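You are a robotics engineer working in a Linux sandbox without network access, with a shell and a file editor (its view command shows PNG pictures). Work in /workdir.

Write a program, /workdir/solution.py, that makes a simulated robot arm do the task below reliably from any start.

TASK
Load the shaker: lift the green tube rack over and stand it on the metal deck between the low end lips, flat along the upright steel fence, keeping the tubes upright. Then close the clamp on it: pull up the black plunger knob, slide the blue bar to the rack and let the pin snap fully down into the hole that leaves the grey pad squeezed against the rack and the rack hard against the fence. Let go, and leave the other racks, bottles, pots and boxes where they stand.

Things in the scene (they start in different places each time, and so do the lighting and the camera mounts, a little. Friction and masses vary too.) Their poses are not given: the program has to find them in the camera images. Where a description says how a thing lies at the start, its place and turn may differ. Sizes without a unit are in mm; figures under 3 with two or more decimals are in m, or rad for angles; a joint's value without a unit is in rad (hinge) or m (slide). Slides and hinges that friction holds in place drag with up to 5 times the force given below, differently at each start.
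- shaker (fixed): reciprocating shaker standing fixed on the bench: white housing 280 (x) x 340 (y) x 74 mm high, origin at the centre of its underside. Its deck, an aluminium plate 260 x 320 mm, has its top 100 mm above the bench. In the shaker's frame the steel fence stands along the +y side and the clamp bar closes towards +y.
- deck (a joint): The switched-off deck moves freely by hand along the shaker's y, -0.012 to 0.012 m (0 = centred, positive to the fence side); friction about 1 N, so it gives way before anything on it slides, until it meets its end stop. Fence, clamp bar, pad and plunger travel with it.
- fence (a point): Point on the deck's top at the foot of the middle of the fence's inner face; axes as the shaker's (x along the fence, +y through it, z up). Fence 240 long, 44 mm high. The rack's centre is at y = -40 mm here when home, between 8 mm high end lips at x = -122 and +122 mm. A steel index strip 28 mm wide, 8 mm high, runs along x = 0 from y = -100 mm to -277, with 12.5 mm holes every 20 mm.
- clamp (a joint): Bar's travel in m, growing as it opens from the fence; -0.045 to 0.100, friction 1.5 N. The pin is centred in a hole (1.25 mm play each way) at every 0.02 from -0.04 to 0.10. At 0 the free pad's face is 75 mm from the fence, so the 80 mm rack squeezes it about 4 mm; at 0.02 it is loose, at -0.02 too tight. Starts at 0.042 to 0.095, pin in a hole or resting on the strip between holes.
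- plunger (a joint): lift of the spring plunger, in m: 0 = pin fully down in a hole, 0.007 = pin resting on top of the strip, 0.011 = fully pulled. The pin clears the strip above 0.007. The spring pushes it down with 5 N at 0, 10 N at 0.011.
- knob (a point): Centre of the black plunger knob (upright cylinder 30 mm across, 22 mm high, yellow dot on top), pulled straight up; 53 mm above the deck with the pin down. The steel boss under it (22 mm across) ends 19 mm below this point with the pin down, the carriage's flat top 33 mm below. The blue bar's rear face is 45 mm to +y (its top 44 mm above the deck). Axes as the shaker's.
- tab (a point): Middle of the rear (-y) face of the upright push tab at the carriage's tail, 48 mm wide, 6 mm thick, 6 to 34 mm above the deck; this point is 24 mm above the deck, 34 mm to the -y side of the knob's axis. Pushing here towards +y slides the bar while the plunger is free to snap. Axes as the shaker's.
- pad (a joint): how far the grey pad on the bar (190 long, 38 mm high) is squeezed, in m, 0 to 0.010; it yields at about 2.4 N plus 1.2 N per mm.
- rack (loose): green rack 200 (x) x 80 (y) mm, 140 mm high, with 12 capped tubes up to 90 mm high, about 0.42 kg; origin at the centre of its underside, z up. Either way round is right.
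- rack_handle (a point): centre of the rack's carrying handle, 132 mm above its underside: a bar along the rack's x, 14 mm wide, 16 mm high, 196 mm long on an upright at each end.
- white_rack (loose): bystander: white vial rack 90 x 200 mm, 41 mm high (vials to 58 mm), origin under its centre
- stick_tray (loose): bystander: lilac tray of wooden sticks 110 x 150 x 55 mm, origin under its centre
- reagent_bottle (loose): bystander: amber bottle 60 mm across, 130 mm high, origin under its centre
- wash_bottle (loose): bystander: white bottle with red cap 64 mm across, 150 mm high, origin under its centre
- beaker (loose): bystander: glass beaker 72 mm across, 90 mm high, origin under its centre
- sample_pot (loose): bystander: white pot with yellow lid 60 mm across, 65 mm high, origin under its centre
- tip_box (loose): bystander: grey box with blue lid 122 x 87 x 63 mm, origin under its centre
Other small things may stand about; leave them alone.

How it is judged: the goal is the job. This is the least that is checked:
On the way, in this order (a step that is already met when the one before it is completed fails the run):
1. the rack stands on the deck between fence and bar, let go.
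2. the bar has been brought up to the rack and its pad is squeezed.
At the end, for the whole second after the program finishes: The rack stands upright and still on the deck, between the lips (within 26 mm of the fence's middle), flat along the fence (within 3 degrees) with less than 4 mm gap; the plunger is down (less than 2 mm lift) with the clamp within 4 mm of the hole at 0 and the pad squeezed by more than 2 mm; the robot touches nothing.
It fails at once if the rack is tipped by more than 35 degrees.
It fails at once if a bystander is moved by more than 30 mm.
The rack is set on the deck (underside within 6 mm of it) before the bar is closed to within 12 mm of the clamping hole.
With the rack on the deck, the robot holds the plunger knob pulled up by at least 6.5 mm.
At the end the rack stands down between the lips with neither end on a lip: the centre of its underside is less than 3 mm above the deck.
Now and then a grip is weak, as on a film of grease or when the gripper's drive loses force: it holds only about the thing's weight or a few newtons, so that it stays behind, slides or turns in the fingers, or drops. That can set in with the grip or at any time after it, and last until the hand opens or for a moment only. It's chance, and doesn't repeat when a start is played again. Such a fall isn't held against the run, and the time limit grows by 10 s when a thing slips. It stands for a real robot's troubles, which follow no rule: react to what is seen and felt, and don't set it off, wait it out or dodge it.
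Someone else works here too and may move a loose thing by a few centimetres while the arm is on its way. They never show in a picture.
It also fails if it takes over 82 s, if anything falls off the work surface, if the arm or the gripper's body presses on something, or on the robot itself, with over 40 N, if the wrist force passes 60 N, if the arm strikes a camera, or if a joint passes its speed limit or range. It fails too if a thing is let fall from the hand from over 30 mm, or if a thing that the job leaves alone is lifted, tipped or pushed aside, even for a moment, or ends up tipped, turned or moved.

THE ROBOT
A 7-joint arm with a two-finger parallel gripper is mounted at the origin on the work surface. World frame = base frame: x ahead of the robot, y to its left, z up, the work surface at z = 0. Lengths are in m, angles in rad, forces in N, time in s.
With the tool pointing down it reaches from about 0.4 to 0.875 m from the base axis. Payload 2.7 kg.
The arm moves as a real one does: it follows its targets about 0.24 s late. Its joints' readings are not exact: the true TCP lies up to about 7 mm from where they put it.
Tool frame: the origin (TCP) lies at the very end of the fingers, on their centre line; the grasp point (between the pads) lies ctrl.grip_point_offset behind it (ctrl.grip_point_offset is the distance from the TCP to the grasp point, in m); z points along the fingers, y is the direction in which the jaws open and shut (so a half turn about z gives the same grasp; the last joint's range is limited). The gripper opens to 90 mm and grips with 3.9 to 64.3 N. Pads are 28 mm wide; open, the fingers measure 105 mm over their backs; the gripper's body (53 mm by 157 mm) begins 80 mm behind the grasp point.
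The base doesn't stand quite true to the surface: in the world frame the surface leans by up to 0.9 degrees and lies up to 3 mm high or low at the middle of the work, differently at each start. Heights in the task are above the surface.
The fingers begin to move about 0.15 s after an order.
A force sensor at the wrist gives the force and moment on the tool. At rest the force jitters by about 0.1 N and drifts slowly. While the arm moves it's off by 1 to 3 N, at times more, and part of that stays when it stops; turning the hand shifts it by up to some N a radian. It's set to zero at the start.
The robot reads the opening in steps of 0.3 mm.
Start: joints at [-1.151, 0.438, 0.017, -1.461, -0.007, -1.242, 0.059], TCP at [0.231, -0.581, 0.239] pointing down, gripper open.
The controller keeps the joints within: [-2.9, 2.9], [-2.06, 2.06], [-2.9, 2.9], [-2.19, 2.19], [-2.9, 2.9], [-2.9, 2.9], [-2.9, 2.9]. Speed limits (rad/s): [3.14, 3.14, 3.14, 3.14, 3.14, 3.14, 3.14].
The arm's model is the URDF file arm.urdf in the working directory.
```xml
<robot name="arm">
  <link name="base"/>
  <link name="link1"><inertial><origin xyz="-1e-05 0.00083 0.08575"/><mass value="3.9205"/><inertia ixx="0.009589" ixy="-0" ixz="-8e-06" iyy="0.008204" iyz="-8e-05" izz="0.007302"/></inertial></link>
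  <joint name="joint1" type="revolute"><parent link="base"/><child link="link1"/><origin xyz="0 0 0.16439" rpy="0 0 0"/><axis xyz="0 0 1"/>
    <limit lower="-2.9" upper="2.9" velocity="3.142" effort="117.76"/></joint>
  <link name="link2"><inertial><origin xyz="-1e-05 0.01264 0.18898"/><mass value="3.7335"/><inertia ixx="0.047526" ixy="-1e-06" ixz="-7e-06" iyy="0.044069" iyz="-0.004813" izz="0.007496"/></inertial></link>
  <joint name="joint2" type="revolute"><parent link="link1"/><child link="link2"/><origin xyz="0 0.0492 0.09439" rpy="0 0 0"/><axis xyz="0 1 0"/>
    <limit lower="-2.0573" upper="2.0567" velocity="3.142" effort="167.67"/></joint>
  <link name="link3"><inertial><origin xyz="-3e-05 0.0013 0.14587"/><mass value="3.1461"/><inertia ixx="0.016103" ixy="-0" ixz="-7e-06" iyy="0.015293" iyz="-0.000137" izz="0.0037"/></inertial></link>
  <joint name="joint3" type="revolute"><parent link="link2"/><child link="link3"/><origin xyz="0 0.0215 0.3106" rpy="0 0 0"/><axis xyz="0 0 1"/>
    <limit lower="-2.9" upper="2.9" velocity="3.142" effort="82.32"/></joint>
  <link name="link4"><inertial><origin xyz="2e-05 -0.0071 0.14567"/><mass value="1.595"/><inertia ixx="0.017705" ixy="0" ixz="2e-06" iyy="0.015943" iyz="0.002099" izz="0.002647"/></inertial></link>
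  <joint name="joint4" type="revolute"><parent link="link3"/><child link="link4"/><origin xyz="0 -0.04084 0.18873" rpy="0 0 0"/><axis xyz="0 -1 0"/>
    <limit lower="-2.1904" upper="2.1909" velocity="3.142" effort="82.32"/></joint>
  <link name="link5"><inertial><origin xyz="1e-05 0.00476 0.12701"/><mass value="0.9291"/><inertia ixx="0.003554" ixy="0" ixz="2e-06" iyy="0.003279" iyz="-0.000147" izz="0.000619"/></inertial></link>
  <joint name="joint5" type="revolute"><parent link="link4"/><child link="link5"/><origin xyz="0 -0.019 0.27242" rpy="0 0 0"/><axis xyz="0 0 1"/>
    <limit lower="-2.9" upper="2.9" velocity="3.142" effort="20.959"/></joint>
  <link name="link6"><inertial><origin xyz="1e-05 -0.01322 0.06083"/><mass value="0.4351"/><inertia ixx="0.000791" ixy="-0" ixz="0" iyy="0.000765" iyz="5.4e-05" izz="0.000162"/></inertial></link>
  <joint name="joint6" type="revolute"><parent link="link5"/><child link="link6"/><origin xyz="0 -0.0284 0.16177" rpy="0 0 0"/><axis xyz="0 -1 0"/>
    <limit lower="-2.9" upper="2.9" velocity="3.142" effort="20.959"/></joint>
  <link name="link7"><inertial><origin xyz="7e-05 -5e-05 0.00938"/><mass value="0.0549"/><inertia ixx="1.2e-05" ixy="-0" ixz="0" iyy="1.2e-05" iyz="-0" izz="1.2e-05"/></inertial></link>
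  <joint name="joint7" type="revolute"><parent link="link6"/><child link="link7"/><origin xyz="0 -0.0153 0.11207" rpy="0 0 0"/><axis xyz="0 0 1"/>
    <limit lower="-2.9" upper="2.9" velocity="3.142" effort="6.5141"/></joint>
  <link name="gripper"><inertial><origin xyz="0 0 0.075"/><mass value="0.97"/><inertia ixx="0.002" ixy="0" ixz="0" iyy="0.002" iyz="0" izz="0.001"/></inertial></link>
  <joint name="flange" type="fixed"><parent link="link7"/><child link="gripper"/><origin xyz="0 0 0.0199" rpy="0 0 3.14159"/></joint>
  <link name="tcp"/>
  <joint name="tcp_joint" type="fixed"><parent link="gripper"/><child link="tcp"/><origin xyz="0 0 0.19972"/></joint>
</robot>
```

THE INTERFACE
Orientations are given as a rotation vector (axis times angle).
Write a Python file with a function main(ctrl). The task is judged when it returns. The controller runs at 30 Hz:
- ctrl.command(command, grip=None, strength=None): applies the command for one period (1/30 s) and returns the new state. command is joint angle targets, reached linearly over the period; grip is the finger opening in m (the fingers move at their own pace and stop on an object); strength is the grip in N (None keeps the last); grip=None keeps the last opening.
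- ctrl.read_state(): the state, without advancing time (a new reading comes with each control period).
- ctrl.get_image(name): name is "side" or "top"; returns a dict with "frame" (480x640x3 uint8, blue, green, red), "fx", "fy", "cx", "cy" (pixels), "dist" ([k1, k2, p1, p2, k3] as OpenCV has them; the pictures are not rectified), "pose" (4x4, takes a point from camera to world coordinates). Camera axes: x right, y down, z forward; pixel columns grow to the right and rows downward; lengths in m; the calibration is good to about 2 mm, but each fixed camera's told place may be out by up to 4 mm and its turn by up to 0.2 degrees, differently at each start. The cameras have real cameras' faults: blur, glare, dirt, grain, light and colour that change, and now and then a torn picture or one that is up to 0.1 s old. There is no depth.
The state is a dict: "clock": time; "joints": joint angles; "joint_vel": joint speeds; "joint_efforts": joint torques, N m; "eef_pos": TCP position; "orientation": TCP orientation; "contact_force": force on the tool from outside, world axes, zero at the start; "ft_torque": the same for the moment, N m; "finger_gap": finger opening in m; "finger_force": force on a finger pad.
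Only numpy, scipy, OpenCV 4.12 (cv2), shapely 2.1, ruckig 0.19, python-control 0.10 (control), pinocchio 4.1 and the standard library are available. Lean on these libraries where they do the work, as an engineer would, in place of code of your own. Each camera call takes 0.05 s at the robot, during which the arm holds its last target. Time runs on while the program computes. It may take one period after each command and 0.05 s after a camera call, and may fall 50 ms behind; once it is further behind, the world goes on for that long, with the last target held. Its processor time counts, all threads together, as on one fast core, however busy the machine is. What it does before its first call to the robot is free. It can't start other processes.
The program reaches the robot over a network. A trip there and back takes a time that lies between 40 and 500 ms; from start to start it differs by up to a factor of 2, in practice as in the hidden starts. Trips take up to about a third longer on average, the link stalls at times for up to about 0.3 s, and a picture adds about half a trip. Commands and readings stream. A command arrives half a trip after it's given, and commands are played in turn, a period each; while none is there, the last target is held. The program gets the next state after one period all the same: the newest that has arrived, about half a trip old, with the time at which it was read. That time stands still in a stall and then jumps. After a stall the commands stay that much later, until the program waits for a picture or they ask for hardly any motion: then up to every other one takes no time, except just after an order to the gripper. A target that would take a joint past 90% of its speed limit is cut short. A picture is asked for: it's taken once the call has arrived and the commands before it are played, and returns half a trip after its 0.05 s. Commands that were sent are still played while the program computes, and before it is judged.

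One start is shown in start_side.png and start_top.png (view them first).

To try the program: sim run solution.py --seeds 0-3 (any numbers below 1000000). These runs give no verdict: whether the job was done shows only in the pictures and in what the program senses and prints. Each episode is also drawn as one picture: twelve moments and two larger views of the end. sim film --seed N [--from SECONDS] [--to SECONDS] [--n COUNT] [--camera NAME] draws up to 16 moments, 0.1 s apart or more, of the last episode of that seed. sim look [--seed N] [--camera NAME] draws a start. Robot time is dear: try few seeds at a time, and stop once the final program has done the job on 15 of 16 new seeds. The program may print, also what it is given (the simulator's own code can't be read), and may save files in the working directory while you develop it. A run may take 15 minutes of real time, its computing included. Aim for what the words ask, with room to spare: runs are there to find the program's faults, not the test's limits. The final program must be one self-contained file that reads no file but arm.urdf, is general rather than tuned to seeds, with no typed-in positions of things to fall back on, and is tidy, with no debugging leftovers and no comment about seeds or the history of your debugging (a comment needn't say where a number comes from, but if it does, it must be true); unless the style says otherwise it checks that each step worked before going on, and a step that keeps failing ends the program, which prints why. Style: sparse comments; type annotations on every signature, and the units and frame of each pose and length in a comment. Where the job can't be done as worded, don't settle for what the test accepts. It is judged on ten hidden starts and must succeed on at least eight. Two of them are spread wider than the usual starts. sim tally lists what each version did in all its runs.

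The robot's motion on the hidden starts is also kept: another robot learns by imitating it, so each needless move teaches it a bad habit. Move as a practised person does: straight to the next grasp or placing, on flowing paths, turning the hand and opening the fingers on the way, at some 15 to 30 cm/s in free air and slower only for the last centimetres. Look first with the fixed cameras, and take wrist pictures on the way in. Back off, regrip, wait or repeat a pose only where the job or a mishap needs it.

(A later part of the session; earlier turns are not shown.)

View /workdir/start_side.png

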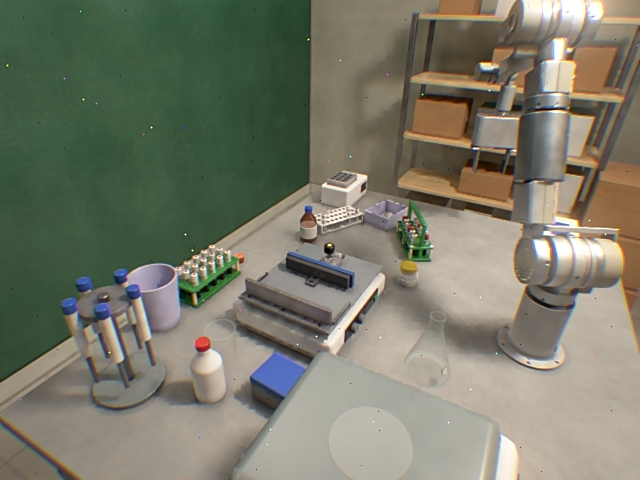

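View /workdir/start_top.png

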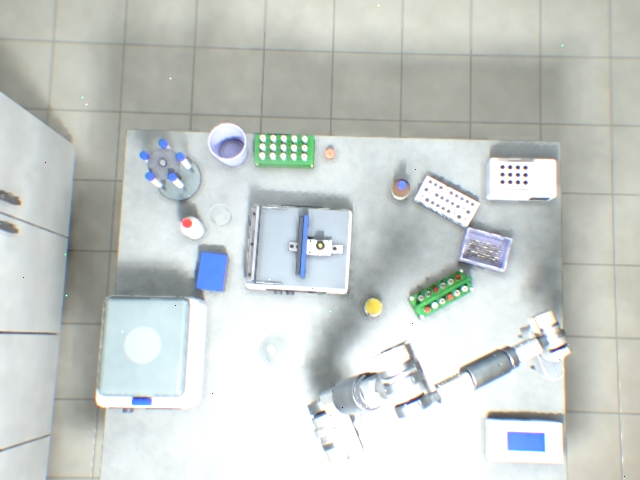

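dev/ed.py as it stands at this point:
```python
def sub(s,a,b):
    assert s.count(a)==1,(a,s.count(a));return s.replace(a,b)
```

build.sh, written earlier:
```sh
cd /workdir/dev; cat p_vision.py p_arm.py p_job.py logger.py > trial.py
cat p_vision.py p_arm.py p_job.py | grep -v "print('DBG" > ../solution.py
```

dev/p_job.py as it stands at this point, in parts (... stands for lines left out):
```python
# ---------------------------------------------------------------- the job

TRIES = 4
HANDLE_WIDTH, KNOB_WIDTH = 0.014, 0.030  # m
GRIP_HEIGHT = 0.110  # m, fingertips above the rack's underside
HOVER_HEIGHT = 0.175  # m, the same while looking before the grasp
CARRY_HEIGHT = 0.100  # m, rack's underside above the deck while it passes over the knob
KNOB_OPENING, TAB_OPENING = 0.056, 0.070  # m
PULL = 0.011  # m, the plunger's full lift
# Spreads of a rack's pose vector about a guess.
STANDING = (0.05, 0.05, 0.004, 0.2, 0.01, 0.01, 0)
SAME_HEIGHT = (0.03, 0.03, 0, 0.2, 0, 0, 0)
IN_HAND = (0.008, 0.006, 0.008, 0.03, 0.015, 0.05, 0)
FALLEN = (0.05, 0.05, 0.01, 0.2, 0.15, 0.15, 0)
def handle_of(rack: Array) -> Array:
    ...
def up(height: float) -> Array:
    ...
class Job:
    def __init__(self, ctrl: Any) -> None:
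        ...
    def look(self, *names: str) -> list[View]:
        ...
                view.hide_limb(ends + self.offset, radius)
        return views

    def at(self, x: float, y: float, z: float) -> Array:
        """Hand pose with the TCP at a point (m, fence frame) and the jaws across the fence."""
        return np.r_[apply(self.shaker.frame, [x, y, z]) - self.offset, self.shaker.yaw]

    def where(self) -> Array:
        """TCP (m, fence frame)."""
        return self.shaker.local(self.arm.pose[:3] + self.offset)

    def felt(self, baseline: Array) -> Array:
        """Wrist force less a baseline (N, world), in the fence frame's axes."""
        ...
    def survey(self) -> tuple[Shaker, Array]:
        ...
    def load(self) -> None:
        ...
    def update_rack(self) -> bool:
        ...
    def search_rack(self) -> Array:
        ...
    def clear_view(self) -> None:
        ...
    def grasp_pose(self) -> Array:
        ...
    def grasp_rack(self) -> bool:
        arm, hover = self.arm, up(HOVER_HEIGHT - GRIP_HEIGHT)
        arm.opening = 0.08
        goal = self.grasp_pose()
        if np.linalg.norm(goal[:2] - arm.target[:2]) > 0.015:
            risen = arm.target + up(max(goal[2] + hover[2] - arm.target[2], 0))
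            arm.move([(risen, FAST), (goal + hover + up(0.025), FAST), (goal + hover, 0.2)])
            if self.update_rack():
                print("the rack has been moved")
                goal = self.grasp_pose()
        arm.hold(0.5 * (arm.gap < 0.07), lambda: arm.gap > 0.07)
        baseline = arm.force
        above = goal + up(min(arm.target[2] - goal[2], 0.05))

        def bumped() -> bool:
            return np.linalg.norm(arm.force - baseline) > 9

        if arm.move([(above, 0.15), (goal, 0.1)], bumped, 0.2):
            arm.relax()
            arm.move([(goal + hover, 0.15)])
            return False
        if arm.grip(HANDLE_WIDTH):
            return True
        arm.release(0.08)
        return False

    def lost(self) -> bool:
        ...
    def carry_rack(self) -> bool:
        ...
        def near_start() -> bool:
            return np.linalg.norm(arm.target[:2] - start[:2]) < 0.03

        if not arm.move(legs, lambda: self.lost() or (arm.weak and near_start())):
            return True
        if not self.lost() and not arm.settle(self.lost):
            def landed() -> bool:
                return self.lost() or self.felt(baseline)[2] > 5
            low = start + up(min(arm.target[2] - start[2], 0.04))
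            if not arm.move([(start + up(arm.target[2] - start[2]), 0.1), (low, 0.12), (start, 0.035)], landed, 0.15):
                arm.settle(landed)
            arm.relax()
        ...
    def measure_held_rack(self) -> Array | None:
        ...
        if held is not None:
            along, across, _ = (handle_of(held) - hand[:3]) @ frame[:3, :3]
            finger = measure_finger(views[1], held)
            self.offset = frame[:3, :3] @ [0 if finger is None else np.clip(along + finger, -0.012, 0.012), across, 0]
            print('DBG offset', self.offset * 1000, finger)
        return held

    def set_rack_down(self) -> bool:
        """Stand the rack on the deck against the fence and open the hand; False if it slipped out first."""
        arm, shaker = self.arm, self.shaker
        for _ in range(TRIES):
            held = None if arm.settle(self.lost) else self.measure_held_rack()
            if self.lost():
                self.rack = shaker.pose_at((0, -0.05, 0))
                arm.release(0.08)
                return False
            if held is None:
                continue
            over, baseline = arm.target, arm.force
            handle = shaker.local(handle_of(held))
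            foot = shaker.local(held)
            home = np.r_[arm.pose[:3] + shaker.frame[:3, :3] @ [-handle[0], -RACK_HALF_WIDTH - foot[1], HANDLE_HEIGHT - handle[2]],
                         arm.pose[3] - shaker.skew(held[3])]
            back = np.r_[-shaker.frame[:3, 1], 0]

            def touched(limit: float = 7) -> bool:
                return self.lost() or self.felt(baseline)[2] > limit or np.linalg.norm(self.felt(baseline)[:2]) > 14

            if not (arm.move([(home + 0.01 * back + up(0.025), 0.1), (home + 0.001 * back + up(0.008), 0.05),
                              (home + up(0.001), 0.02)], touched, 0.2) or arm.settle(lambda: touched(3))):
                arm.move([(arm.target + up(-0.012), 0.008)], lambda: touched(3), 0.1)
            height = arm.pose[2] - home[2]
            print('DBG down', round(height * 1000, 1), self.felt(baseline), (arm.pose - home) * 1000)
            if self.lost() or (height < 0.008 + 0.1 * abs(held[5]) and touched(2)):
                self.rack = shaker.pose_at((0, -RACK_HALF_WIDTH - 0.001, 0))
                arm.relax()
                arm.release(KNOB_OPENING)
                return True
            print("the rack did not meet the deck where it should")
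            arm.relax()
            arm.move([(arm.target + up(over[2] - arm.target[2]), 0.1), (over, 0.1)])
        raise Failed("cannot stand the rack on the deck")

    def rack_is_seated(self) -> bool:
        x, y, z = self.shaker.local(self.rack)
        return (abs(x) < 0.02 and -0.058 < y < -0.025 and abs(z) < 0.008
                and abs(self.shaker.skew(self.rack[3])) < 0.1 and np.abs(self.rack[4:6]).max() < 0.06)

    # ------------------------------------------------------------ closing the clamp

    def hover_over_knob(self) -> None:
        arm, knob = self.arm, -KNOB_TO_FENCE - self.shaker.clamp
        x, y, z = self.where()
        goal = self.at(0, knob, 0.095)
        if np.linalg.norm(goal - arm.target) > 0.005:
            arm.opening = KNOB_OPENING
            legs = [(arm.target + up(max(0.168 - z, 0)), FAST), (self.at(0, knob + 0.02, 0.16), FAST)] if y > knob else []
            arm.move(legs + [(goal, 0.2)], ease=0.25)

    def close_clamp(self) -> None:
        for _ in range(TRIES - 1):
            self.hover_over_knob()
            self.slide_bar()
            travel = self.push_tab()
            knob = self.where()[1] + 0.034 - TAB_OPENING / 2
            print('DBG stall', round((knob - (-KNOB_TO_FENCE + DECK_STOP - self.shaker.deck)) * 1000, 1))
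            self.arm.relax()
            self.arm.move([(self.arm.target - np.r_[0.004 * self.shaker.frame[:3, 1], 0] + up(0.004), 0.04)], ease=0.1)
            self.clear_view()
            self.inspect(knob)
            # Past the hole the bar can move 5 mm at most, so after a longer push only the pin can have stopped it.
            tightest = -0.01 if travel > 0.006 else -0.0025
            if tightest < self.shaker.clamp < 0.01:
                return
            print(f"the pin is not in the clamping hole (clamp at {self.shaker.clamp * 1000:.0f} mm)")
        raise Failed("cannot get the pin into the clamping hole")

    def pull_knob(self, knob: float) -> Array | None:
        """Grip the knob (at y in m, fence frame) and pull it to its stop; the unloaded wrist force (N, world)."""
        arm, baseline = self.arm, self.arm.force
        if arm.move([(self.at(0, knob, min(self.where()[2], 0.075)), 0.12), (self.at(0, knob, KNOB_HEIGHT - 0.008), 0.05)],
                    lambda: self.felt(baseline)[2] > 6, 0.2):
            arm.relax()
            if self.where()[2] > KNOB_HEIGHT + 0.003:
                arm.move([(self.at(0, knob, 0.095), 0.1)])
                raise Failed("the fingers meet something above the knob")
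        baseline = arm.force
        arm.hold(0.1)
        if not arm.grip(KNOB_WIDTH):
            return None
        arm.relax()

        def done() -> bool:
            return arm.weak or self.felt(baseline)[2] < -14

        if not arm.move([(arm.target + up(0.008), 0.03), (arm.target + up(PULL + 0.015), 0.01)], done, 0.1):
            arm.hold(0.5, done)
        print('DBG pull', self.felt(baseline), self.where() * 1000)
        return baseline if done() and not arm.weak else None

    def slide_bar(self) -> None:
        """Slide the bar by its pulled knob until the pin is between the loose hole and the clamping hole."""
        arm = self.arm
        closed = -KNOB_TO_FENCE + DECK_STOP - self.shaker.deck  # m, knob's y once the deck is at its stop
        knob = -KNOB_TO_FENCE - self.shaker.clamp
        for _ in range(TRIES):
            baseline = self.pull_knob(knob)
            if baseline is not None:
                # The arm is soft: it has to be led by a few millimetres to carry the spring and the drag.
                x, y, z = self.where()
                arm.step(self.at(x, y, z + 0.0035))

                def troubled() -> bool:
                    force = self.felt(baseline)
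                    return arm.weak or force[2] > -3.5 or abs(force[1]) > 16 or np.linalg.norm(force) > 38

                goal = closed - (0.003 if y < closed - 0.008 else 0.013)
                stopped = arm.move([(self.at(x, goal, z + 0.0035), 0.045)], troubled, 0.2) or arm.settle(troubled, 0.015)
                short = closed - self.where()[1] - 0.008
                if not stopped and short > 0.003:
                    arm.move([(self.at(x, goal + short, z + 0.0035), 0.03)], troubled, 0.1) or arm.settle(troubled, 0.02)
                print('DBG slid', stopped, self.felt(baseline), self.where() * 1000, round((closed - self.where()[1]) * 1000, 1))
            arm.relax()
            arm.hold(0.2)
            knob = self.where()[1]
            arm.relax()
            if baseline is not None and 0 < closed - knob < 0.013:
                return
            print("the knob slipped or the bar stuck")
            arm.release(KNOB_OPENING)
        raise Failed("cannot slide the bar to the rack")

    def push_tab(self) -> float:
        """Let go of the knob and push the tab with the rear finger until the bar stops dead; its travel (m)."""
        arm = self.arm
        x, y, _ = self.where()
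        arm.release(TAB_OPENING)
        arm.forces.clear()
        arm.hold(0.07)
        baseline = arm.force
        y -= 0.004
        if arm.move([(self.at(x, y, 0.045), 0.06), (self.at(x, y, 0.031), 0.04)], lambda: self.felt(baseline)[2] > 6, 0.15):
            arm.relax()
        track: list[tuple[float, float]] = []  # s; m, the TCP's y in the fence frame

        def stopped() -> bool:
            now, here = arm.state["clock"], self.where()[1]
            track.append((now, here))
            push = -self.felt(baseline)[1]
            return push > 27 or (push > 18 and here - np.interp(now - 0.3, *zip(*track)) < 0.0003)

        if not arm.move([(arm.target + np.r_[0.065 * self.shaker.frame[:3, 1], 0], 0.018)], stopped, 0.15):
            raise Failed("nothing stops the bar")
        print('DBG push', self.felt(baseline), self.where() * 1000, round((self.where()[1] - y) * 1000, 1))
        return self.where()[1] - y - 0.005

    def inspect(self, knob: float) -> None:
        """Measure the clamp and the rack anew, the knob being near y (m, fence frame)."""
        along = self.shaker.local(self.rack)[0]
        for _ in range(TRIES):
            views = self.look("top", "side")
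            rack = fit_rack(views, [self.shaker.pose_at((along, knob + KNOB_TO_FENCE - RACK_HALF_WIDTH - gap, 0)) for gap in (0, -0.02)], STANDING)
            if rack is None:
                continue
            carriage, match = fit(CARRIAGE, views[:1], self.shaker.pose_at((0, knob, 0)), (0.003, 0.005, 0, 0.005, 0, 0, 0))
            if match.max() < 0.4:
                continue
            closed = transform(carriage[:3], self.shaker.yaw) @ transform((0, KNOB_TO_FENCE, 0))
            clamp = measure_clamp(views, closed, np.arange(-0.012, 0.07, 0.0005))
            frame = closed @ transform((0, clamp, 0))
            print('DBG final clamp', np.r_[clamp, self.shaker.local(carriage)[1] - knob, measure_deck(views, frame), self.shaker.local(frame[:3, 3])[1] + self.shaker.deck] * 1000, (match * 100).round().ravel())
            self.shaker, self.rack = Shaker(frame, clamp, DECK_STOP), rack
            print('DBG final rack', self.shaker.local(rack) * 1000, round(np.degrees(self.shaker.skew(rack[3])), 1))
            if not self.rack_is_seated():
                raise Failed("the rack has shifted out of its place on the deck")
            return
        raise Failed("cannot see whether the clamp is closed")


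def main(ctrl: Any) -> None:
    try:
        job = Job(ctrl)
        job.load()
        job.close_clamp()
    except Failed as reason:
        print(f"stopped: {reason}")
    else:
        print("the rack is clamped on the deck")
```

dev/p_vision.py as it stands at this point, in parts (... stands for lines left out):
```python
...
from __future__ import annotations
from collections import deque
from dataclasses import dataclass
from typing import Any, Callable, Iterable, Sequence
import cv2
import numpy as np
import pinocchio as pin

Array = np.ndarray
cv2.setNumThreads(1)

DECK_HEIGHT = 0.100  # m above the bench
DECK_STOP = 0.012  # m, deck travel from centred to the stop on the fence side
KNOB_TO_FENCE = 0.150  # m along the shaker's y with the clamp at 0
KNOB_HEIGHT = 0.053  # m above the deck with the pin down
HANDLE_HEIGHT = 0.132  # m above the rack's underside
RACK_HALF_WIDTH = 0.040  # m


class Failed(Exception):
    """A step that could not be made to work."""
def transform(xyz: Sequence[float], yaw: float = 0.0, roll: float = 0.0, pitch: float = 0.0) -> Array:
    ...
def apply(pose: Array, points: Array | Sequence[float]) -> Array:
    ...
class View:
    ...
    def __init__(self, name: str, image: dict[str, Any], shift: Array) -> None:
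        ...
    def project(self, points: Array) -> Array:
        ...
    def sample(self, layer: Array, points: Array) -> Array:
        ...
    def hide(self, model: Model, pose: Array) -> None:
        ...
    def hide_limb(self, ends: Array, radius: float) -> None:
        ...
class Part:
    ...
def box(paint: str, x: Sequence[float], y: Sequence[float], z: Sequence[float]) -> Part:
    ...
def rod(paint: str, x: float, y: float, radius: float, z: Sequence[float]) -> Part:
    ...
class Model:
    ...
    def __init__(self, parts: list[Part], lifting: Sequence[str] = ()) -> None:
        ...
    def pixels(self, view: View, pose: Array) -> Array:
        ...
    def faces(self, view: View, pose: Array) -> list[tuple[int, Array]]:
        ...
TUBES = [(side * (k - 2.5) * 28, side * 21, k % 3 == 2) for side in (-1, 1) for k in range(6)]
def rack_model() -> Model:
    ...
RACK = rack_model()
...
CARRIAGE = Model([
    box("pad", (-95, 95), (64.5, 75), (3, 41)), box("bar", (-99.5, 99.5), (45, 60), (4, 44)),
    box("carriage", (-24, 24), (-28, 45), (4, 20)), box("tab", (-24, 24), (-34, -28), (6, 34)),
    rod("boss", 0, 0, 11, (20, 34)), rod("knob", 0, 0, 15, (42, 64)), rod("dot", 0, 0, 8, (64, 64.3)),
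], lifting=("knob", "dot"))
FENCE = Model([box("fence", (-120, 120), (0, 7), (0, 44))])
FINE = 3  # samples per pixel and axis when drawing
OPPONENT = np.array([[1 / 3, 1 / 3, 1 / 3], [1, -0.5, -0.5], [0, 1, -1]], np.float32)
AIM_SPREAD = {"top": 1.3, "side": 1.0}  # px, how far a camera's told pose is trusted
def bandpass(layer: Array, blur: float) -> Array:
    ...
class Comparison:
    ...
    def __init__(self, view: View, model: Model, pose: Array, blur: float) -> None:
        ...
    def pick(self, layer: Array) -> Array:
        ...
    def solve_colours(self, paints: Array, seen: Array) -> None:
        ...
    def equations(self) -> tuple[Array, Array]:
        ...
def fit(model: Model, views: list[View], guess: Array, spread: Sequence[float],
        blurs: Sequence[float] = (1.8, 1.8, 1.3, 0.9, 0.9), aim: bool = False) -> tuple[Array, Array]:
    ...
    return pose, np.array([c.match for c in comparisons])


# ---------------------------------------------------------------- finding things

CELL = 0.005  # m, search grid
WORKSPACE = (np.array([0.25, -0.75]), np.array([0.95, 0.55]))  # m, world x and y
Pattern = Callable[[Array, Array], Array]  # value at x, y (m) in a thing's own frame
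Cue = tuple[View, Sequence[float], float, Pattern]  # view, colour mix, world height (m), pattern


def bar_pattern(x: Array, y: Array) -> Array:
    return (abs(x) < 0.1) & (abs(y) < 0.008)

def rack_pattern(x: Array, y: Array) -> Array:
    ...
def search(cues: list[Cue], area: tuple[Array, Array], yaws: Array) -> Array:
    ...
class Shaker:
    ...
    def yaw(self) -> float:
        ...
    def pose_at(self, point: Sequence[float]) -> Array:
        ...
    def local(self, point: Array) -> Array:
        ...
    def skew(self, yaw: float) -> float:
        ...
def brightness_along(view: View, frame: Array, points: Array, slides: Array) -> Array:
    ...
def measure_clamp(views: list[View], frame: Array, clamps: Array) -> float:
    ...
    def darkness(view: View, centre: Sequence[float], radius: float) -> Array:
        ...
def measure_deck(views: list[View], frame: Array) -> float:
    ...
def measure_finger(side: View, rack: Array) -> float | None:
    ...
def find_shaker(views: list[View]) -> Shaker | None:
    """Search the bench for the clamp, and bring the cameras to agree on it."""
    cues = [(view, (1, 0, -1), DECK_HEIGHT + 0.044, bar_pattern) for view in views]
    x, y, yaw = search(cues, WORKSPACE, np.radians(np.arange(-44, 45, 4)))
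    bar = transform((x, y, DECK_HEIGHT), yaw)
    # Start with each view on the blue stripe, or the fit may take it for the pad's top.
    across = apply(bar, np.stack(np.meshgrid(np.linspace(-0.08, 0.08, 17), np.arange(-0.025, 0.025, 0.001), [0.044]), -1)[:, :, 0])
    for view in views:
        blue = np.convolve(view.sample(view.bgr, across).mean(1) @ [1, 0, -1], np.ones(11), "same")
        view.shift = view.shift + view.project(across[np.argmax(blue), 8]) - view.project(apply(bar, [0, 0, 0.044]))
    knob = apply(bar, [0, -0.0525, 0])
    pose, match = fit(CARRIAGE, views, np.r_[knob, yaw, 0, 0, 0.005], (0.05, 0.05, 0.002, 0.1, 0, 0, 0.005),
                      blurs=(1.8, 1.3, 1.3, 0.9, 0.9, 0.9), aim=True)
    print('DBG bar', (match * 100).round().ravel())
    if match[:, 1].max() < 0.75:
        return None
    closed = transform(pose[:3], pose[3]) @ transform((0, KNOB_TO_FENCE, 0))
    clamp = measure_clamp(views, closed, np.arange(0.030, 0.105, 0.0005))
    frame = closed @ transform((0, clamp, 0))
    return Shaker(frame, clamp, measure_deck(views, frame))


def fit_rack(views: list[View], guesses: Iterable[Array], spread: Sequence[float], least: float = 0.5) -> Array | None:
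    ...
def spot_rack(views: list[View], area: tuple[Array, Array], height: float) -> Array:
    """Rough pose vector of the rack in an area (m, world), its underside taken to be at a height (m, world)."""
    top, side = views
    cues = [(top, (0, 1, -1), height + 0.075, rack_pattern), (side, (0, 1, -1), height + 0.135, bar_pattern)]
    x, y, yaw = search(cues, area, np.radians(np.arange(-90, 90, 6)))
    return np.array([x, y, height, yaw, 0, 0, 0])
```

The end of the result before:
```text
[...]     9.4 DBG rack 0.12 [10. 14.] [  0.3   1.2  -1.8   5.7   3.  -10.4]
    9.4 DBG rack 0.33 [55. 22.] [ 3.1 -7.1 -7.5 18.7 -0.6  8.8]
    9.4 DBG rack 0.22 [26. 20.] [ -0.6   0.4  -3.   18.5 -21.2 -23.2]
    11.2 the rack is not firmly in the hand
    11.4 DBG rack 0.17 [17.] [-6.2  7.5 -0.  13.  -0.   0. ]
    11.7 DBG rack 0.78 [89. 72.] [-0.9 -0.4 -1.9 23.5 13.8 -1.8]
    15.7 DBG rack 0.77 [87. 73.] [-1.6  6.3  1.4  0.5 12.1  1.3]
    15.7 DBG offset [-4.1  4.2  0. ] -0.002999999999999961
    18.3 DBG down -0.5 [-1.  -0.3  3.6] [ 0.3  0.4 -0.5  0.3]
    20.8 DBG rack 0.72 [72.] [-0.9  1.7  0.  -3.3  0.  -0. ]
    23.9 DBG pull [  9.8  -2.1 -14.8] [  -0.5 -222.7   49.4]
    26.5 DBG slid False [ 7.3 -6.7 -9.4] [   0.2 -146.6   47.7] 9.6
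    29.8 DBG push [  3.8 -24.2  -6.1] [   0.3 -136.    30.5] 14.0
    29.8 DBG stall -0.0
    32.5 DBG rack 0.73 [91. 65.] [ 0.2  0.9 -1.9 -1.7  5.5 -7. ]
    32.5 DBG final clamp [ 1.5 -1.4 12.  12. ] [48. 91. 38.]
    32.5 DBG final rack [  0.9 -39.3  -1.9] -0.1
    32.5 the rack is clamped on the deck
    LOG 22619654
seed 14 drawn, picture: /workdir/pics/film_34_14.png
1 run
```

```bash
cd /workdir/dev; python - <<'E'
from ed import sub
s=open('p_job.py').read()
a=s.index("    def set_rack_down");b=s.index("    def rack_is_seated")
s=s[:a]+'''    def set_rack_down(self) -> bool:
        """Stand the rack on the deck along the fence and open the hand; False if it slipped out first."""
        arm = self.arm
        for _ in range(TRIES):
            held = None if arm.settle(self.lost) else self.measure_held_rack()
            if self.lost():
                self.rack = self.shaker.pose_at((0, -0.05, 0))
                arm.release(RACK_OPENING)
                return False
            if held is None:
                continue
            over = arm.target
            if self.lower_rack(held):
                self.rack = self.shaker.pose_at((0, -RACK_HALF_WIDTH, 0))
                arm.release(KNOB_OPENING)
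                return True
            print("the rack did not meet the deck where it should")
            arm.move([(arm.target + up(over[2] - arm.target[2]), 0.1), (over, 0.1)])
        raise Failed("cannot stand the rack on the deck")

    def lower_rack(self, held: Array) -> bool:
        """Lower the rack from its pose vector (m, rad, world); True once the hand no longer bears it."""
        arm, shaker, baseline = self.arm, self.shaker, self.arm.force
        handle, foot = shaker.local(handle_of(held)), shaker.local(held)
        home = arm.pose + self.change(-handle[0], -RACK_HALF_WIDTH - foot[1], HANDLE_HEIGHT - handle[2])
        home[3] -= shaker.skew(held[3])

        def low() -> bool:
            return arm.pose[2] - home[2] < 0.008 + 0.1 * abs(held[5])

        def touched() -> bool:
            force = self.felt(baseline)
            return self.lost() or force[2] > (3.3 if low() else 7) or np.linalg.norm(force[:2]) > 14

        felt = arm.move([(home + self.change(0, -0.01, 0.025), 0.1), (home + self.change(0, -0.001, 0.008), 0.05),
                         (home + self.change(0, -0.001, -0.012), 0.014)], touched, 0.2) or arm.settle(touched)
        print('DBG down', self.felt(baseline), (arm.pose - home) * 1000)
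        arm.relax()
        return self.lost() or (felt and low())

'''+s[b:]
s=sub(s,'''    def where(self)''','''    def change(self, x: float, y: float, z: float) -> Array:
        """Change of a hand pose by a step along the fence frame's axes (m)."""
        return np.r_[self.shaker.frame[:3, :3] @ [x, y, z], 0]

    def where(self)''')
s=s.replace("release(0.08)","release(RACK_OPENING)").replace("arm.opening = 0.08","arm.opening = RACK_OPENING")
s=sub(s,"KNOB_OPENING, TAB_OPENING = 0.056, 0.070","RACK_OPENING, KNOB_OPENING, TAB_OPENING = 0.080, 0.056, 0.070")
s=sub(s,"        arm.hold(0.5 * (arm.gap < 0.07), lambda: arm.gap > 0.07)\n","        if arm.gap < RACK_OPENING - 0.01:\n            arm.hold(0.6, lambda: arm.gap > RACK_OPENING - 0.01)\n")
a=s.index("    def close_clamp")
s=s[:a]+'''    def close_clamp(self) -> None:
        for _ in range(TRIES):
            self.hover_over_knob()
            travel = self.push_tab() if self.slide_bar() else None
            knob = self.where()[1]
            self.clear_view()
            self.inspect(knob)
            if travel is not None:
                print('DBG deck', round(self.shaker.deck * 1000, 1))
                self.shaker.deck = DECK_STOP
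                # Past the hole the bar can move 5 mm at most, so after a longer push only the pin can have stopped it.
                tightest = -0.01 if travel > 0.006 else -0.0025
                if tightest < self.shaker.clamp < 0.01:
                    return
            print(f"the pin is not in the clamping hole (clamp at {self.shaker.clamp * 1000:.0f} mm)")
        raise Failed("cannot get the pin into the clamping hole")

    def slide_bar(self) -> bool:
        """Slide the bar by its knob until the pin is between the loose hole and the clamping hole.

        True with the knob still in the hand, False with the hand open.
        """
        arm = self.arm
        closed = -KNOB_TO_FENCE + DECK_STOP - self.shaker.deck  # m, fence frame: knob's y with the deck at its stop
        knob = -KNOB_TO_FENCE - self.shaker.clamp
        for _ in range(TRIES):
            if not self.straddle_knob(knob):
                break
            baseline = arm.force
            pulled = arm.grip(KNOB_WIDTH) and self.pull_knob(baseline)
            if pulled:
                self.drag_knob(closed, baseline)
            arm.relax()
            arm.hold(0.2)
            if pulled and 0 < closed - self.where()[1] < 0.013:
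                return True
            print("the knob slipped or the bar stuck")
            arm.settle(slack=0.02)
            knob = self.where()[1]
            arm.relax()
            arm.release(KNOB_OPENING)
        return False

    def straddle_knob(self, knob: float) -> bool:
        """Lower the open fingers around the knob at y (m, fence frame); False if they land on top of it."""
        arm, baseline = self.arm, self.arm.force
        legs = [(self.at(0, knob, min(self.where()[2], 0.08)), 0.12), (self.at(0, knob, KNOB_HEIGHT - 0.008), 0.05)]
        if not arm.move(legs, lambda: self.felt(baseline)[2] > 6, 0.2):
            return True
        arm.relax()
        return self.where()[2] < KNOB_HEIGHT

    def pull_knob(self, baseline: Array) -> bool:
        """Pull until the plunger's stop adds to its spring; baseline is the unloaded wrist force (N, world)."""
        arm = self.arm

        def done() -> bool:
            return arm.weak or self.felt(baseline)[2] < -14

        arm.relax()
        if not arm.move([(arm.target + up(0.008), 0.03), (arm.target + up(PULL + 0.015), 0.01)], done, 0.1):
            arm.hold(0.5, done)
        print('DBG pull', self.felt(baseline), self.where() * 1000)
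        return done() and not arm.weak

    def drag_knob(self, closed: float, baseline: Array) -> None:
        """Take the pulled knob to about 9 mm short of y = closed (m, fence frame), unless it slips or sticks."""
        arm = self.arm

        def troubled() -> bool:
            force = self.felt(baseline)
            return arm.weak or force[2] > -3.5 or abs(force[1]) > 16 or np.linalg.norm(force) > 38

        # The arm is soft: it has to be led by a few millimetres to bear the spring and the drag.
        x, y, z = self.where()
        arm.step(self.at(x, y, z + 0.0035))
        goal = closed - (0.003 if y < closed - 0.008 else 0.013)
        stopped = arm.move([(self.at(x, goal, z + 0.0035), 0.045)], troubled, 0.2) or arm.settle(troubled, 0.015)
        short = closed - 0.009 - self.where()[1]
        if not stopped and short > 0.003:
            if not arm.move([(arm.target + self.change(0, short, 0), 0.03)], troubled, 0.1):
                arm.settle(troubled, 0.02)
        print('DBG slid', stopped, self.felt(baseline), self.where() * 1000, round((closed - self.where()[1]) * 1000, 1))

    def push_tab(self) -> float:
        """Let go of the knob and push the tab with the rear finger until the bar stops dead; its travel (m)."""
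        arm = self.arm
        x, y, _ = self.where()
        behind = 0.005  # m between finger and tab on the way down
        y += TAB_OPENING / 2 - KNOB_TO_TAB - behind
        arm.release(TAB_OPENING)
        baseline = np.array(arm.state["contact_force"])
        arm.forces.extend([baseline] * arm.forces.maxlen)
        if arm.move([(self.at(x, y, 0.045), 0.06), (self.at(x, y, 0.031), 0.04)], lambda: self.felt(baseline)[2] > 6, 0.15):
            arm.relax()
        track: list[tuple[float, float]] = []  # s; m, the TCP's y in the fence frame

        def stopped() -> bool:
            now, here = arm.state["clock"], self.where()[1]
            track.append((now, here))
            push = -self.felt(baseline)[1]
            return push > 27 or (push > 18 and here - np.interp(now - 0.3, *zip(*track)) < 0.0003)

        if not arm.move([(arm.target + self.change(0, 0.065, 0), 0.018)], stopped, 0.15):
            raise Failed("nothing stops the bar")
        travel = self.where()[1] - y - behind
        print('DBG push', self.felt(baseline), self.where() * 1000, round(travel * 1000, 1))
        arm.relax()
        arm.move([(arm.target + self.change(0, -0.004, 0.004), 0.04)], ease=0.1)
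        return travel

    def inspect(self, knob: float) -> None:
        """Measure the clamp, the deck and the rack anew, the knob being roughly at y (m, fence frame)."""
        old = self.shaker
        along, pushed = old.local(self.rack)[0], DECK_STOP - old.deck
        racks = [old.pose_at((along, moved - RACK_HALF_WIDTH, 0)) for moved in (pushed, pushed + 0.012, pushed - 0.012, 0)]
        bar = old.pose_at((0, knob + KNOB_TO_BAR, 0))
        for _ in range(TRIES):
            views = self.look("top", "side")
            rack = fit_rack(views, racks, STANDING)
            # The rack hides the clamp from the side camera.
            stripe = search([(views[0], BLUE, bar[2] + BAR_HEIGHT, bar_pattern)], (bar[:2] - 0.03, bar[:2] + 0.03), np.array([old.yaw]))
            guess = old.pose_at((0, old.local(np.r_[stripe[:2], bar[2]])[1] - KNOB_TO_BAR, 0))
            carriage, match = fit(CARRIAGE, views[:1], guess, (0.003, 0.005, 0, 0.005, 0, 0, 0))
            if rack is None or match.max() < 0.4:
                continue
            closed = transform(carriage[:3], old.yaw) @ transform((0, KNOB_TO_FENCE, 0))
            clamp = measure_clamp(views, closed, np.arange(-0.012, 0.105, 0.0005), old.local(closed[:3, 3])[1])
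            frame = closed @ transform((0, clamp, 0))
            self.shaker, self.rack = Shaker(frame, clamp, old.deck + old.local(frame[:3, 3])[1]), rack
            print('DBG final', (match * 100).round(), round((old.local(carriage)[1] - knob) * 1000, 1), self.shaker.local(rack) * 1000)
            if not self.rack_is_seated():
                raise Failed("the rack has shifted out of its place on the deck")
            return
        raise Failed("cannot see whether the clamp is closed")


def main(ctrl: Any) -> None:
    try:
        job = Job(ctrl)
        job.load()
        job.close_clamp()
    except Failed as reason:
        print(f"stopped: {reason}")
        return
    x, y, _ = job.shaker.local(job.rack) * 1000
    print(f"done: clamp at {job.shaker.clamp * 1000:.1f} mm, rack's centre at x {x:.0f}, y {y:.0f} mm from the fence's middle, "
          f"turned {np.degrees(job.shaker.skew(job.rack[3])):.1f} degrees")
'''
s=sub(s,'''            clamp = measure_clamp(views, closed, np.arange(-0.012, 0.105, 0.0005), old.local(closed[:3, 3])[1])
''','''            fence = -old.local(closed[:3, 3])[1]  # m, clamp travel if the deck had stayed where it was
            clamp = measure_clamp(views, closed, fence + np.arange(-0.008, 0.032, 0.0005))
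''')
open('p_job.py','w').write(s)
s=open('p_vision.py').read()
s=sub(s,"KNOB_HEIGHT = 0.053","KNOB_TO_BAR = 0.0525  # m along the shaker's y, to the middle of the bar's top\nKNOB_TO_TAB = 0.034  # m against the shaker's y, to the tab's rear face\nBAR_HEIGHT = 0.044  # m above the deck\nKNOB_HEIGHT = 0.053")
s=sub(s,"Pattern = Callable","BLUE, GREEN = (1, 0, -1), (0, 1, -1)  # mixes of blue, green and red\nPattern = Callable")
s=sub(s,"(view, (1, 0, -1), DECK_HEIGHT + 0.044,","(view, BLUE, DECK_HEIGHT + BAR_HEIGHT,")
s=s.replace("(top, (0, 1, -1),","(top, GREEN,").replace("(side, (0, 1, -1),","(side, GREEN,").replace("@ [1, 0, -1]","@ BLUE").replace("[0, -0.0525, 0]","[0, -KNOB_TO_BAR, 0]")
s=sub(s,'''    across = apply(bar, np.stack(np.meshgrid(np.linspace(-0.08, 0.08, 17), np.arange(-0.025, 0.025, 0.001), [0.044]), -1)[:, :, 0])
''','''    xs, ys = np.meshgrid(np.linspace(-0.08, 0.08, 17), np.arange(-0.025, 0.025, 0.001))
    across = apply(bar, np.dstack([xs, ys, np.full_like(xs, BAR_HEIGHT)]))
''')
s=sub(s,"[0, 0, 0.044]","[0, 0, BAR_HEIGHT]")
open('p_vision.py','w').write(s)
E
sh build.sh; mk(){ (cat trial.py; echo "FAULTS=$2; DECKERR=$3"; cat inj.py) > $1.py; }
mk fa "[('carry_rack',lambda a:a.target[1]>-.08,'drop')]" 0
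mk fb "[('drag_knob',lambda a:a.force[1]<-3 and a.target[1]-a.pose[1]>.015,'weak')]" 0
cd ..; (sim run dev/fa.py --seeds 15; sim run dev/fb.py --seeds 16; sim run dev/trial.py --seeds 8-9; sim run dev/trial.py --seeds 17-20) | cut -c1-170 | grep -v -E "DBG (bar|notch)|printed"
```

```text
seed 15: ran (16.78 s, 2.01 s of it while the program computed)
  peaks (forces smoothed over 0.04 s; joint_speed as a share of its limit): {'wrist_N': 5.27, 'joint_speed': 0.34}
    0.5 DBG rack 0.84 [94. 79.] [-2.2 -1.6 -3.8 36.2 -5.1 -0.7]
    0.5 DBG shaker [596.3 266.9  99.4] [-228.2   93.5   -2.5] [ 462.8 -246.6   -3.8  559.8   -5.1   -0.7    0. ]
    3.4 DBG rack 0.78 [78.] [ 0.3  0.3 -0.   2.9  0.  -0. ]
    6.8 INJECT drop carry_rack [ 476.8 -189.   297.1  495.6]
    8.7 the rack is not firmly in the hand
    9.1 DBG rack 0.03 [3.] [ 4.2 -4.1  0.  92.7  0.   0. ]
    9.6 DBG rack 0.27 [39. 21.] [ -4.2   2.8  -1.2 -28.1   4.6   0.3]
    12.4 DBG rack 0.17 [13. 19.] [ -3.7   4.9  -0.3 -35.7  39.2  17.1]
    12.4 DBG rack 0.23 [24. 23.] [  3.7  -7.7  -7.4   5.6 -18.9 -15.3]
    12.4 DBG rack 0.15 [ 9. 18.] [  -1.2  -12.7    3.    45.5 -141.3  -13.9]
    13.2 DBG rack 0.17 [12. 20.] [ -3.9   4.1  -0.1 -35.7  32.6  16.2]
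    13.2 DBG rack 0.24 [25. 23.] [  3.2  -8.5  -6.9  -0.  -30.6 -13.7]
    13.2 DBG rack 0.14 [ 9. 17.] [ 0.7  1.8  0.8 49.4 49.3 27.4]
    14.1 DBG rack 0.17 [13. 20.] [ -4.    3.7  -0.2 -36.5  30.2  17. ]
    14.1 DBG rack 0.22 [22. 23.] [  2.6  -6.8  -6.7  -5.3 -20.6  -8.2]
    14.1 DBG rack 0.14 [ 8. 18.] [  -1.9  -12.1    3.5   36.7 -142.8  -10. ]
    15.0 DBG rack 0.17 [14. 19.] [ -3.9   4.4  -0.4 -35.5  36.1  16.8]
    15.0 DBG rack 0.24 [26. 23.] [  4.4  -9.5  -7.    1.6 -39.8  -7.5]
    15.0 DBG rack 0.15 [10. 18.] [  -1.2  -12.2    3.3   48.7 -140.   -16.6]
    15.0 stopped: cannot see the rack standing anywhere; it may have fallen over
    LOG 22750994
seed 15 drawn, picture: /workdir/pics/film_35_15.png
1 run
seed 16: ran (31.07 s, 0.86 s of it while the program computed)
  peaks (forces smoothed over 0.04 s; joint_speed as a share of its limit): {'wrist_N': 30.11, 'joint_speed': 0.42}; upsets: ['rack was moved 20 mm at 2.0 s']
    0.4 DBG rack 0.71 [89. 62.] [-2.1  2.   3.5 14.3 -6.6  3.5]
    0.4 DBG shaker [575.9 229.7 100.6] [-75.5  85.  -10. ] [ 387.9 -318.     3.5 1061.5   -6.6    3.5    0. ]
    2.8 DBG rack 0.23 [23.] [ 7.3  0.3 -0.  17.5 -0.  -0. ]
    3.0 DBG rack 0.73 [83. 68.] [-0.1  1.9  0.5 24.7  9.  -0.7]
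    3.0 the rack has been moved
    9.5 DBG rack 0.78 [91. 72.] [-2.8 -4.3 -1.7 -0.3  7.4 -6.1]
    9.5 DBG offset [ 0.3 -5.5  0. ] 0.004000000000000045
    11.6 DBG down [-1.   0.9  4.3] [ 0.4 -1.  -1.9 -0. ]
    14.0 DBG rack 0.76 [76.] [-1.8  2.2 -0.  -0.9 -0.  -0. ]
    17.1 DBG pull [ 10.    0.2 -14.3] [  -0.3 -234.8   49.5]
    17.8 INJECT weak drag_knob [557.9   3.5 150.2 -78.7]
    17.9 DBG slid True [  8.6  -3.5 -19.9] [  -0.6 -226.6   50.1] 98.6
    18.2 the knob slipped or the bar stuck
    21.0 DBG pull [  8.8   2.4 -14.3] [  -0.  -217.    50.9]
    23.6 DBG slid False [ 11.2  -4.3 -17.1] [   0.4 -134.3   50.5] 6.3
    26.7 DBG push [  0.7 -19.5   3.3] [  -0.5 -126.3   29.4] 6.5
    29.6 DBG rack 0.76 [90. 69.] [ 0.9  0.2 -2.7 -0.4  2.8 -4.4]
    29.6 DBG final [[49. 89. 38.]] -3.5 [  0.6 -39.3  -2.7]
    29.6 DBG deck 11.5
    29.6 done: clamp at 1.5 mm, rack's centre at x 1, y -39 mm from the fence's middle, turned -0.0 degrees
    LOG 22834599
seed 16 drawn, picture: /workdir/pics/film_36_16.png
1 run
seed 8: ran (27.21 s, 0.62 s of it while the program computed)
  peaks (forces smoothed over 0.04 s; joint_speed as a share of its limit): {'wrist_N': 32.2, 'joint_speed': 0.34}; upsets: ['rack was moved 16 mm at 3.2 s']
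    0.3 DBG rack 0.81 [87. 78.] [-2.1  3.6  2.  18.4 -4.4 -2.5]
    0.3 DBG shaker [530.7 266.1 100.2] [147.2  67.5 -10.5] [ 567.9 -206.4    2.   856.1   -4.4   -2.5    0. ]
    3.4 DBG rack 0.74 [74.] [12.5  5.2  0.  11.2  0.   0. ]
    3.6 DBG rack 0.78 [86. 74.] [-0.9 -2.2 -0.5 18.8 -3.   1.5]
    3.6 the rack has been moved
    9.4 DBG rack 0.75 [87. 69.] [-4.8 -1.  -0.2  0.7  9.4 16.7]
    9.4 DBG offset [-4.4 -2.2  0. ] -0.00199999999999996
    11.3 DBG down [-0.9 -0.5  3.6] [ 0.5 -0.6  1.   0.7]
    13.9 DBG rack 0.8 [80.] [-0.9  1.4 -0.  11.8  0.   0. ]
    16.9 DBG pull [  9.9   0.9 -14. ] [  -0.4 -218.4   49.6]
    19.7 DBG slid False [ 16.6  -2.3 -20. ] [   0.2 -136.9   49.6] 9.4
    22.9 DBG push [  4.4 -23.7   3.8] [  -0.1 -127.6   30.3] 7.6
    25.7 DBG rack 0.81 [88. 78.] [ 0.2 -1.1 -2.  -3.1  4.7  3.8]
    25.7 DBG final [[44. 89. 49.]] -3.3 [ -0.3 -37.6  -2. ]
    25.7 DBG deck 8.5
    25.7 done: clamp at -0.2 mm, rack's centre at x -0, y -38 mm from the fence's middle, turned -0.2 degrees
    LOG 22909591
seed 9: ran (28.12 s, 0.6 s of it while the program computed)
  peaks (forces smoothed over 0.04 s; joint_speed as a share of its limit): {'wrist_N': 32.87, 'joint_speed': 0.16}; upsets: ['rack was moved 22 mm at 2.7 s']
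    0.5 DBG rack 0.85 [84. 86.] [-1.7  3.4  2.8 27.1 -5.8  6.5]
    0.5 DBG shaker [568.4 227.6  97.5] [152.5  65.  -12. ] [ 573.3 -366.6    2.8 -182.3   -5.8    6.5    0. ]
    3.0 DBG rack 0.33 [33.] [-8.3 10.7 -0.   1.1 -0.   0. ]
    3.3 DBG rack 0.83 [77. 86.] [ 1.   5.6  1.4 31.5 -5.1  7.5]
    3.3 the rack has been moved
    9.9 DBG rack 0.81 [80. 81.] [-3.5  4.  -1.6  2.6  6.  14. ]
    9.9 DBG offset [0.4 3.8 0. ] 0.0020000000000000434
    11.7 DBG down [-0.8 -1.1  4.9] [ 0.8 -1.2  2.1  0.1]
    14.2 DBG rack 0.81 [81.] [ 1.1 -1.5 -0.  11.9  0.   0. ]
    17.4 DBG pull [ 10.3  -3.  -15.2] [  -0.3 -215.2   49.5]
    20.2 DBG slid False [ 9.4 -6.7 -9.6] [   1.3 -134.8   47.9] 8.8
    23.5 DBG push [  4.  -23.   -5.8] [   1.6 -125.3   30.6] 8.0
    26.6 DBG rack 0.77 [77. 77.] [  0.6  -0.3  -0.5 -10.2   6.8   8.7]
    26.6 DBG final [[49. 79. 29.]] -2.9 [ -0.3 -37.9  -0.5]
    26.6 DBG deck 9.5
    26.6 done: clamp at -0.3 mm, rack's centre at x -0, y -38 mm from the fence's middle, turned -0.6 degrees
    LOG 22905221
seed 8 drawn, picture: /workdir/pics/film_38_8.png
seed 9 drawn, picture: /workdir/pics/film_38_9.png
2 run
seed 17: ran (25.57 s, 0.66 s of it while the program computed)
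  peaks (forces smoothed over 0.04 s; joint_speed as a share of its limit): {'wrist_N': 33.64, 'joint_speed': 0.51}
    0.4 DBG rack 0.78 [80. 77.] [ 2.6 -1.  -3.   9.5  1.7 -5.3]
    0.4 DBG shaker [586.4 234.2 101.6] [-65.  43.   2.] [ 332.6 -366.    -3.   952.     1.7   -5.3    0. ]
    2.7 DBG rack 0.77 [77.] [ 0.7  1.1 -0.   4.2  0.  -0. ]
    9.1 DBG rack 0.77 [86. 73.] [-6.8  5.4 -1.9  4.3 17.2 31.8]
    9.1 DBG offset [-4.8  3.   0. ] -0.00199999999999996
    10.8 DBG down [-0.1 -0.7  3.5] [ 0.3 -1.7  4.6 -0.4]
    13.0 DBG rack 0.75 [75.] [ 1.5 -2.7 -0.   1.  -0.  -0. ]
    16.1 DBG pull [  9.6  -0.  -14.6] [  -0.3 -192.9   49.6]
    18.0 DBG slid False [  9.2  -6.6 -12. ] [  -0.  -149.1   50.1] 9.1
    21.2 DBG push [ -0.1 -22.3   5.8] [  -0.8 -141.    29.6] 6.8
    24.1 DBG rack 0.77 [92. 69.] [ 0.5 -2.2 -0.5 -2.8 10.  -3.1]
    24.1 DBG final [[59. 91. 43.]] -4.0 [  0.8 -37.1  -0.5]
    24.1 DBG deck 7.0
    24.1 done: clamp at 0.2 mm, rack's centre at x 1, y -37 mm from the fence's middle, turned -0.2 degrees
    LOG 22978126
seed 18: ran (34.83 s, 1.27 s of it while the program computed)
  peaks (forces smoothed over 0.04 s; joint_speed as a share of its limit): {'wrist_N': 34.59, 'joint_speed': 0.23}; upsets: ['rack was moved 35 mm at 10.6 s']
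    0.5 DBG rack 0.61 [92. 46.] [-3.8 -0.9  2.2 22.1 -2.9 -9.6]
    0.5 DBG shaker [561.1 237.3  98.9] [-192.   53.    4.] [ 536.2   89.1    2.2 -187.4   -2.9   -9.6    0. ]
    4.7 DBG rack 0.4 [40.] [-4.4  2.1  0.   4.7 -0.  -0. ]
    5.0 DBG rack 0.51 [64. 44.] [-4.5  1.6 -1.5 13.7  0.  -2.9]
    7.8 DBG rack 0.8 [82. 79.] [  2.3  -0.1  -2.6 -13.2 -21.3  -6.8]
    7.8 the rack has been moved
    17.2 DBG rack 0.3 [51. 19.] [ 0.1  5.3  5.4  3.1  4.6 -8.4]
    17.2 DBG rack 0.27 [33. 24.] [ 8.7 -0.7  3.   5.9 -5.8 -5.4]
    17.2 DBG rack 0.2 [30. 15.] [  4.2  -1.8   1.1  21.7  -1.  -22.6]
    17.2 DBG rack 0.73 [90. 65.] [ 1.6  5.9  3.5 -0.9  8.  -1.2]
    17.2 DBG offset [1.3 4.9 0. ] -0.02599999999999998
    19.4 DBG down [-0.6 -0.6  4.5] [ 0.5 -1.2  3.5 -0.9]
    21.8 DBG rack 0.73 [73.] [ 1.6 -0.3 -0.  -8.6 -0.   0. ]
    24.9 DBG pull [ 10.6  -0.4 -15. ] [  -0.3 -203.4   49.7]
    27.0 DBG slid False [  7.5  -3.5 -11.2] [  -0.3 -151.1   49.9] 9.1
    30.2 DBG push [  0.2 -26.1   4.1] [  -2.4 -141.2   28.8] 8.2
    33.3 DBG rack 0.78 [88. 72.] [ 2.7 -0.7 -0.6  2.7  2.6 -6.7]
    33.3 DBG final [[59. 87. 35.]] -2.6 [  3.7 -38.2  -0.6]
    33.3 DBG deck 10.0
    33.3 done: clamp at -0.3 mm, rack's centre at x 4, y -38 mm from the fence's middle, turned 0.2 degrees
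    LOG 22989190
seed 19: ran (27.78 s, 0.81 s of it while the program computed)
  peaks (forces smoothed over 0.04 s; joint_speed as a share of its limit): {'wrist_N': 35.26, 'joint_speed': 0.29}
    0.5 DBG rack 0.86 [92. 83.] [ 0.1 -0.5 -2.3 33.5 -4.2 -9.9]
    0.5 DBG shaker [584.9 269.8 100.2] [-219.    90.5   -6. ] [ 545.1 -285.5   -2.3  452.4   -4.2   -9.9    0. ]
    3.5 DBG rack 0.81 [81.] [ 0.3 -0.8 -0.  -5.7  0.  -0. ]
    9.5 DBG rack 0.76 [89. 69.] [-5.7  3.6 -0.5 -2.4 -7.6 -6.4]
    9.5 DBG offset [5.4 2.2 0. ] 0.012000000000000052
    11.5 DBG down [ 0.1 -0.6  4.7] [ 0.1 -1.2  2.1 -0. ]
    13.9 DBG rack 0.76 [76.] [  0.7  -0.8  -0.  -11.5  -0.   -0. ]
    17.1 DBG pull [  9.8   0.2 -15.1] [  -0.4 -240.9   49.6]
    20.2 DBG slid False [  7.3  -5.8 -10.7] [   0.1 -142.2   50.3] 10.2
    23.4 DBG push [  0.9 -22.6   4. ] [  -1.3 -131.8   28.9] 8.8
    26.3 DBG rack 0.81 [92. 75.] [ 0.4 -1.7 -0.  -1.3  6.3 -7.6]
    26.3 DBG final [[51. 89. 48.]] -3.8 [  1.  -40.1  -0. ]
    26.3 DBG deck 10.5
    26.3 done: clamp at 2.1 mm, rack's centre at x 1, y -40 mm from the fence's middle, turned -0.1 degrees
    LOG 22977861
seed 20: ran (27.17 s, 0.87 s of it while the program computed)
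  peaks (forces smoothed over 0.04 s; joint_speed as a share of its limit): {'wrist_N': 33.21, 'joint_speed': 0.2}; upsets: ['rack was moved 26 mm at 2.1 s']
    0.4 DBG rack 0.72 [82. 67.] [  3.8   1.3   2.2 -11.9   0.6  -7.8]
    0.4 DBG shaker [548.5 248.8  99.1] [ 3.8 65.   7. ] [ 413.8 -273.7    2.2  -11.9    0.6   -7.8    0. ]
    3.1 DBG rack 0.24 [24.] [-11.    9.1  -0.  -13.3  -0.    0. ]
    3.4 DBG rack 0.66 [61. 69.] [  5.9   6.8   1.6 -15.    7.8  -3.1]
    3.4 the rack has been moved
    9.6 DBG rack 0.7 [70. 70.] [-1.4 -0.6 -1.1  0.5  1.5 -1.1]
    9.6 DBG offset [-0.5 -0.8  0. ] 0.0010000000000000425
    11.4 DBG down [-0.8 -1.   3.8] [ 0.2 -1.1  1.5  0.1]
    13.7 DBG rack 0.79 [79.] [-0.5  1.4 -0.  -1.6 -0.  -0. ]
    16.8 DBG pull [ 10.1   1.4 -15.6] [  -0.4 -215.2   49.7]
    19.1 DBG slid False [ 11.3  -6.8 -20. ] [  -0.5 -154.6   49.2] 9.6
    22.6 DBG push [  2.  -24.    6.7] [  -1.2 -138.1   29.8] 15.0
    25.7 DBG rack 0.72 [78. 69.] [ 0.2  5.9 -1.   1.8  4.3 -6.8]
    25.7 DBG final [[41. 89. 36.]] -4.2 [  6.3 -38.1  -1. ]
    25.7 DBG deck 16.0
    25.7 done: clamp at 1.3 mm, rack's centre at x 6, y -38 mm from the fence's middle, turned 0.1 degrees
    LOG 22977343
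seed 17 drawn, picture: /workdir/pics/film_42_17.png
seed 18 drawn, picture: /workdir/pics/film_42_18.png
seed 19 drawn, picture: /workdir/pics/film_42_19.png
seed 20 drawn, picture: /workdir/pics/film_42_20.png
4 run
```

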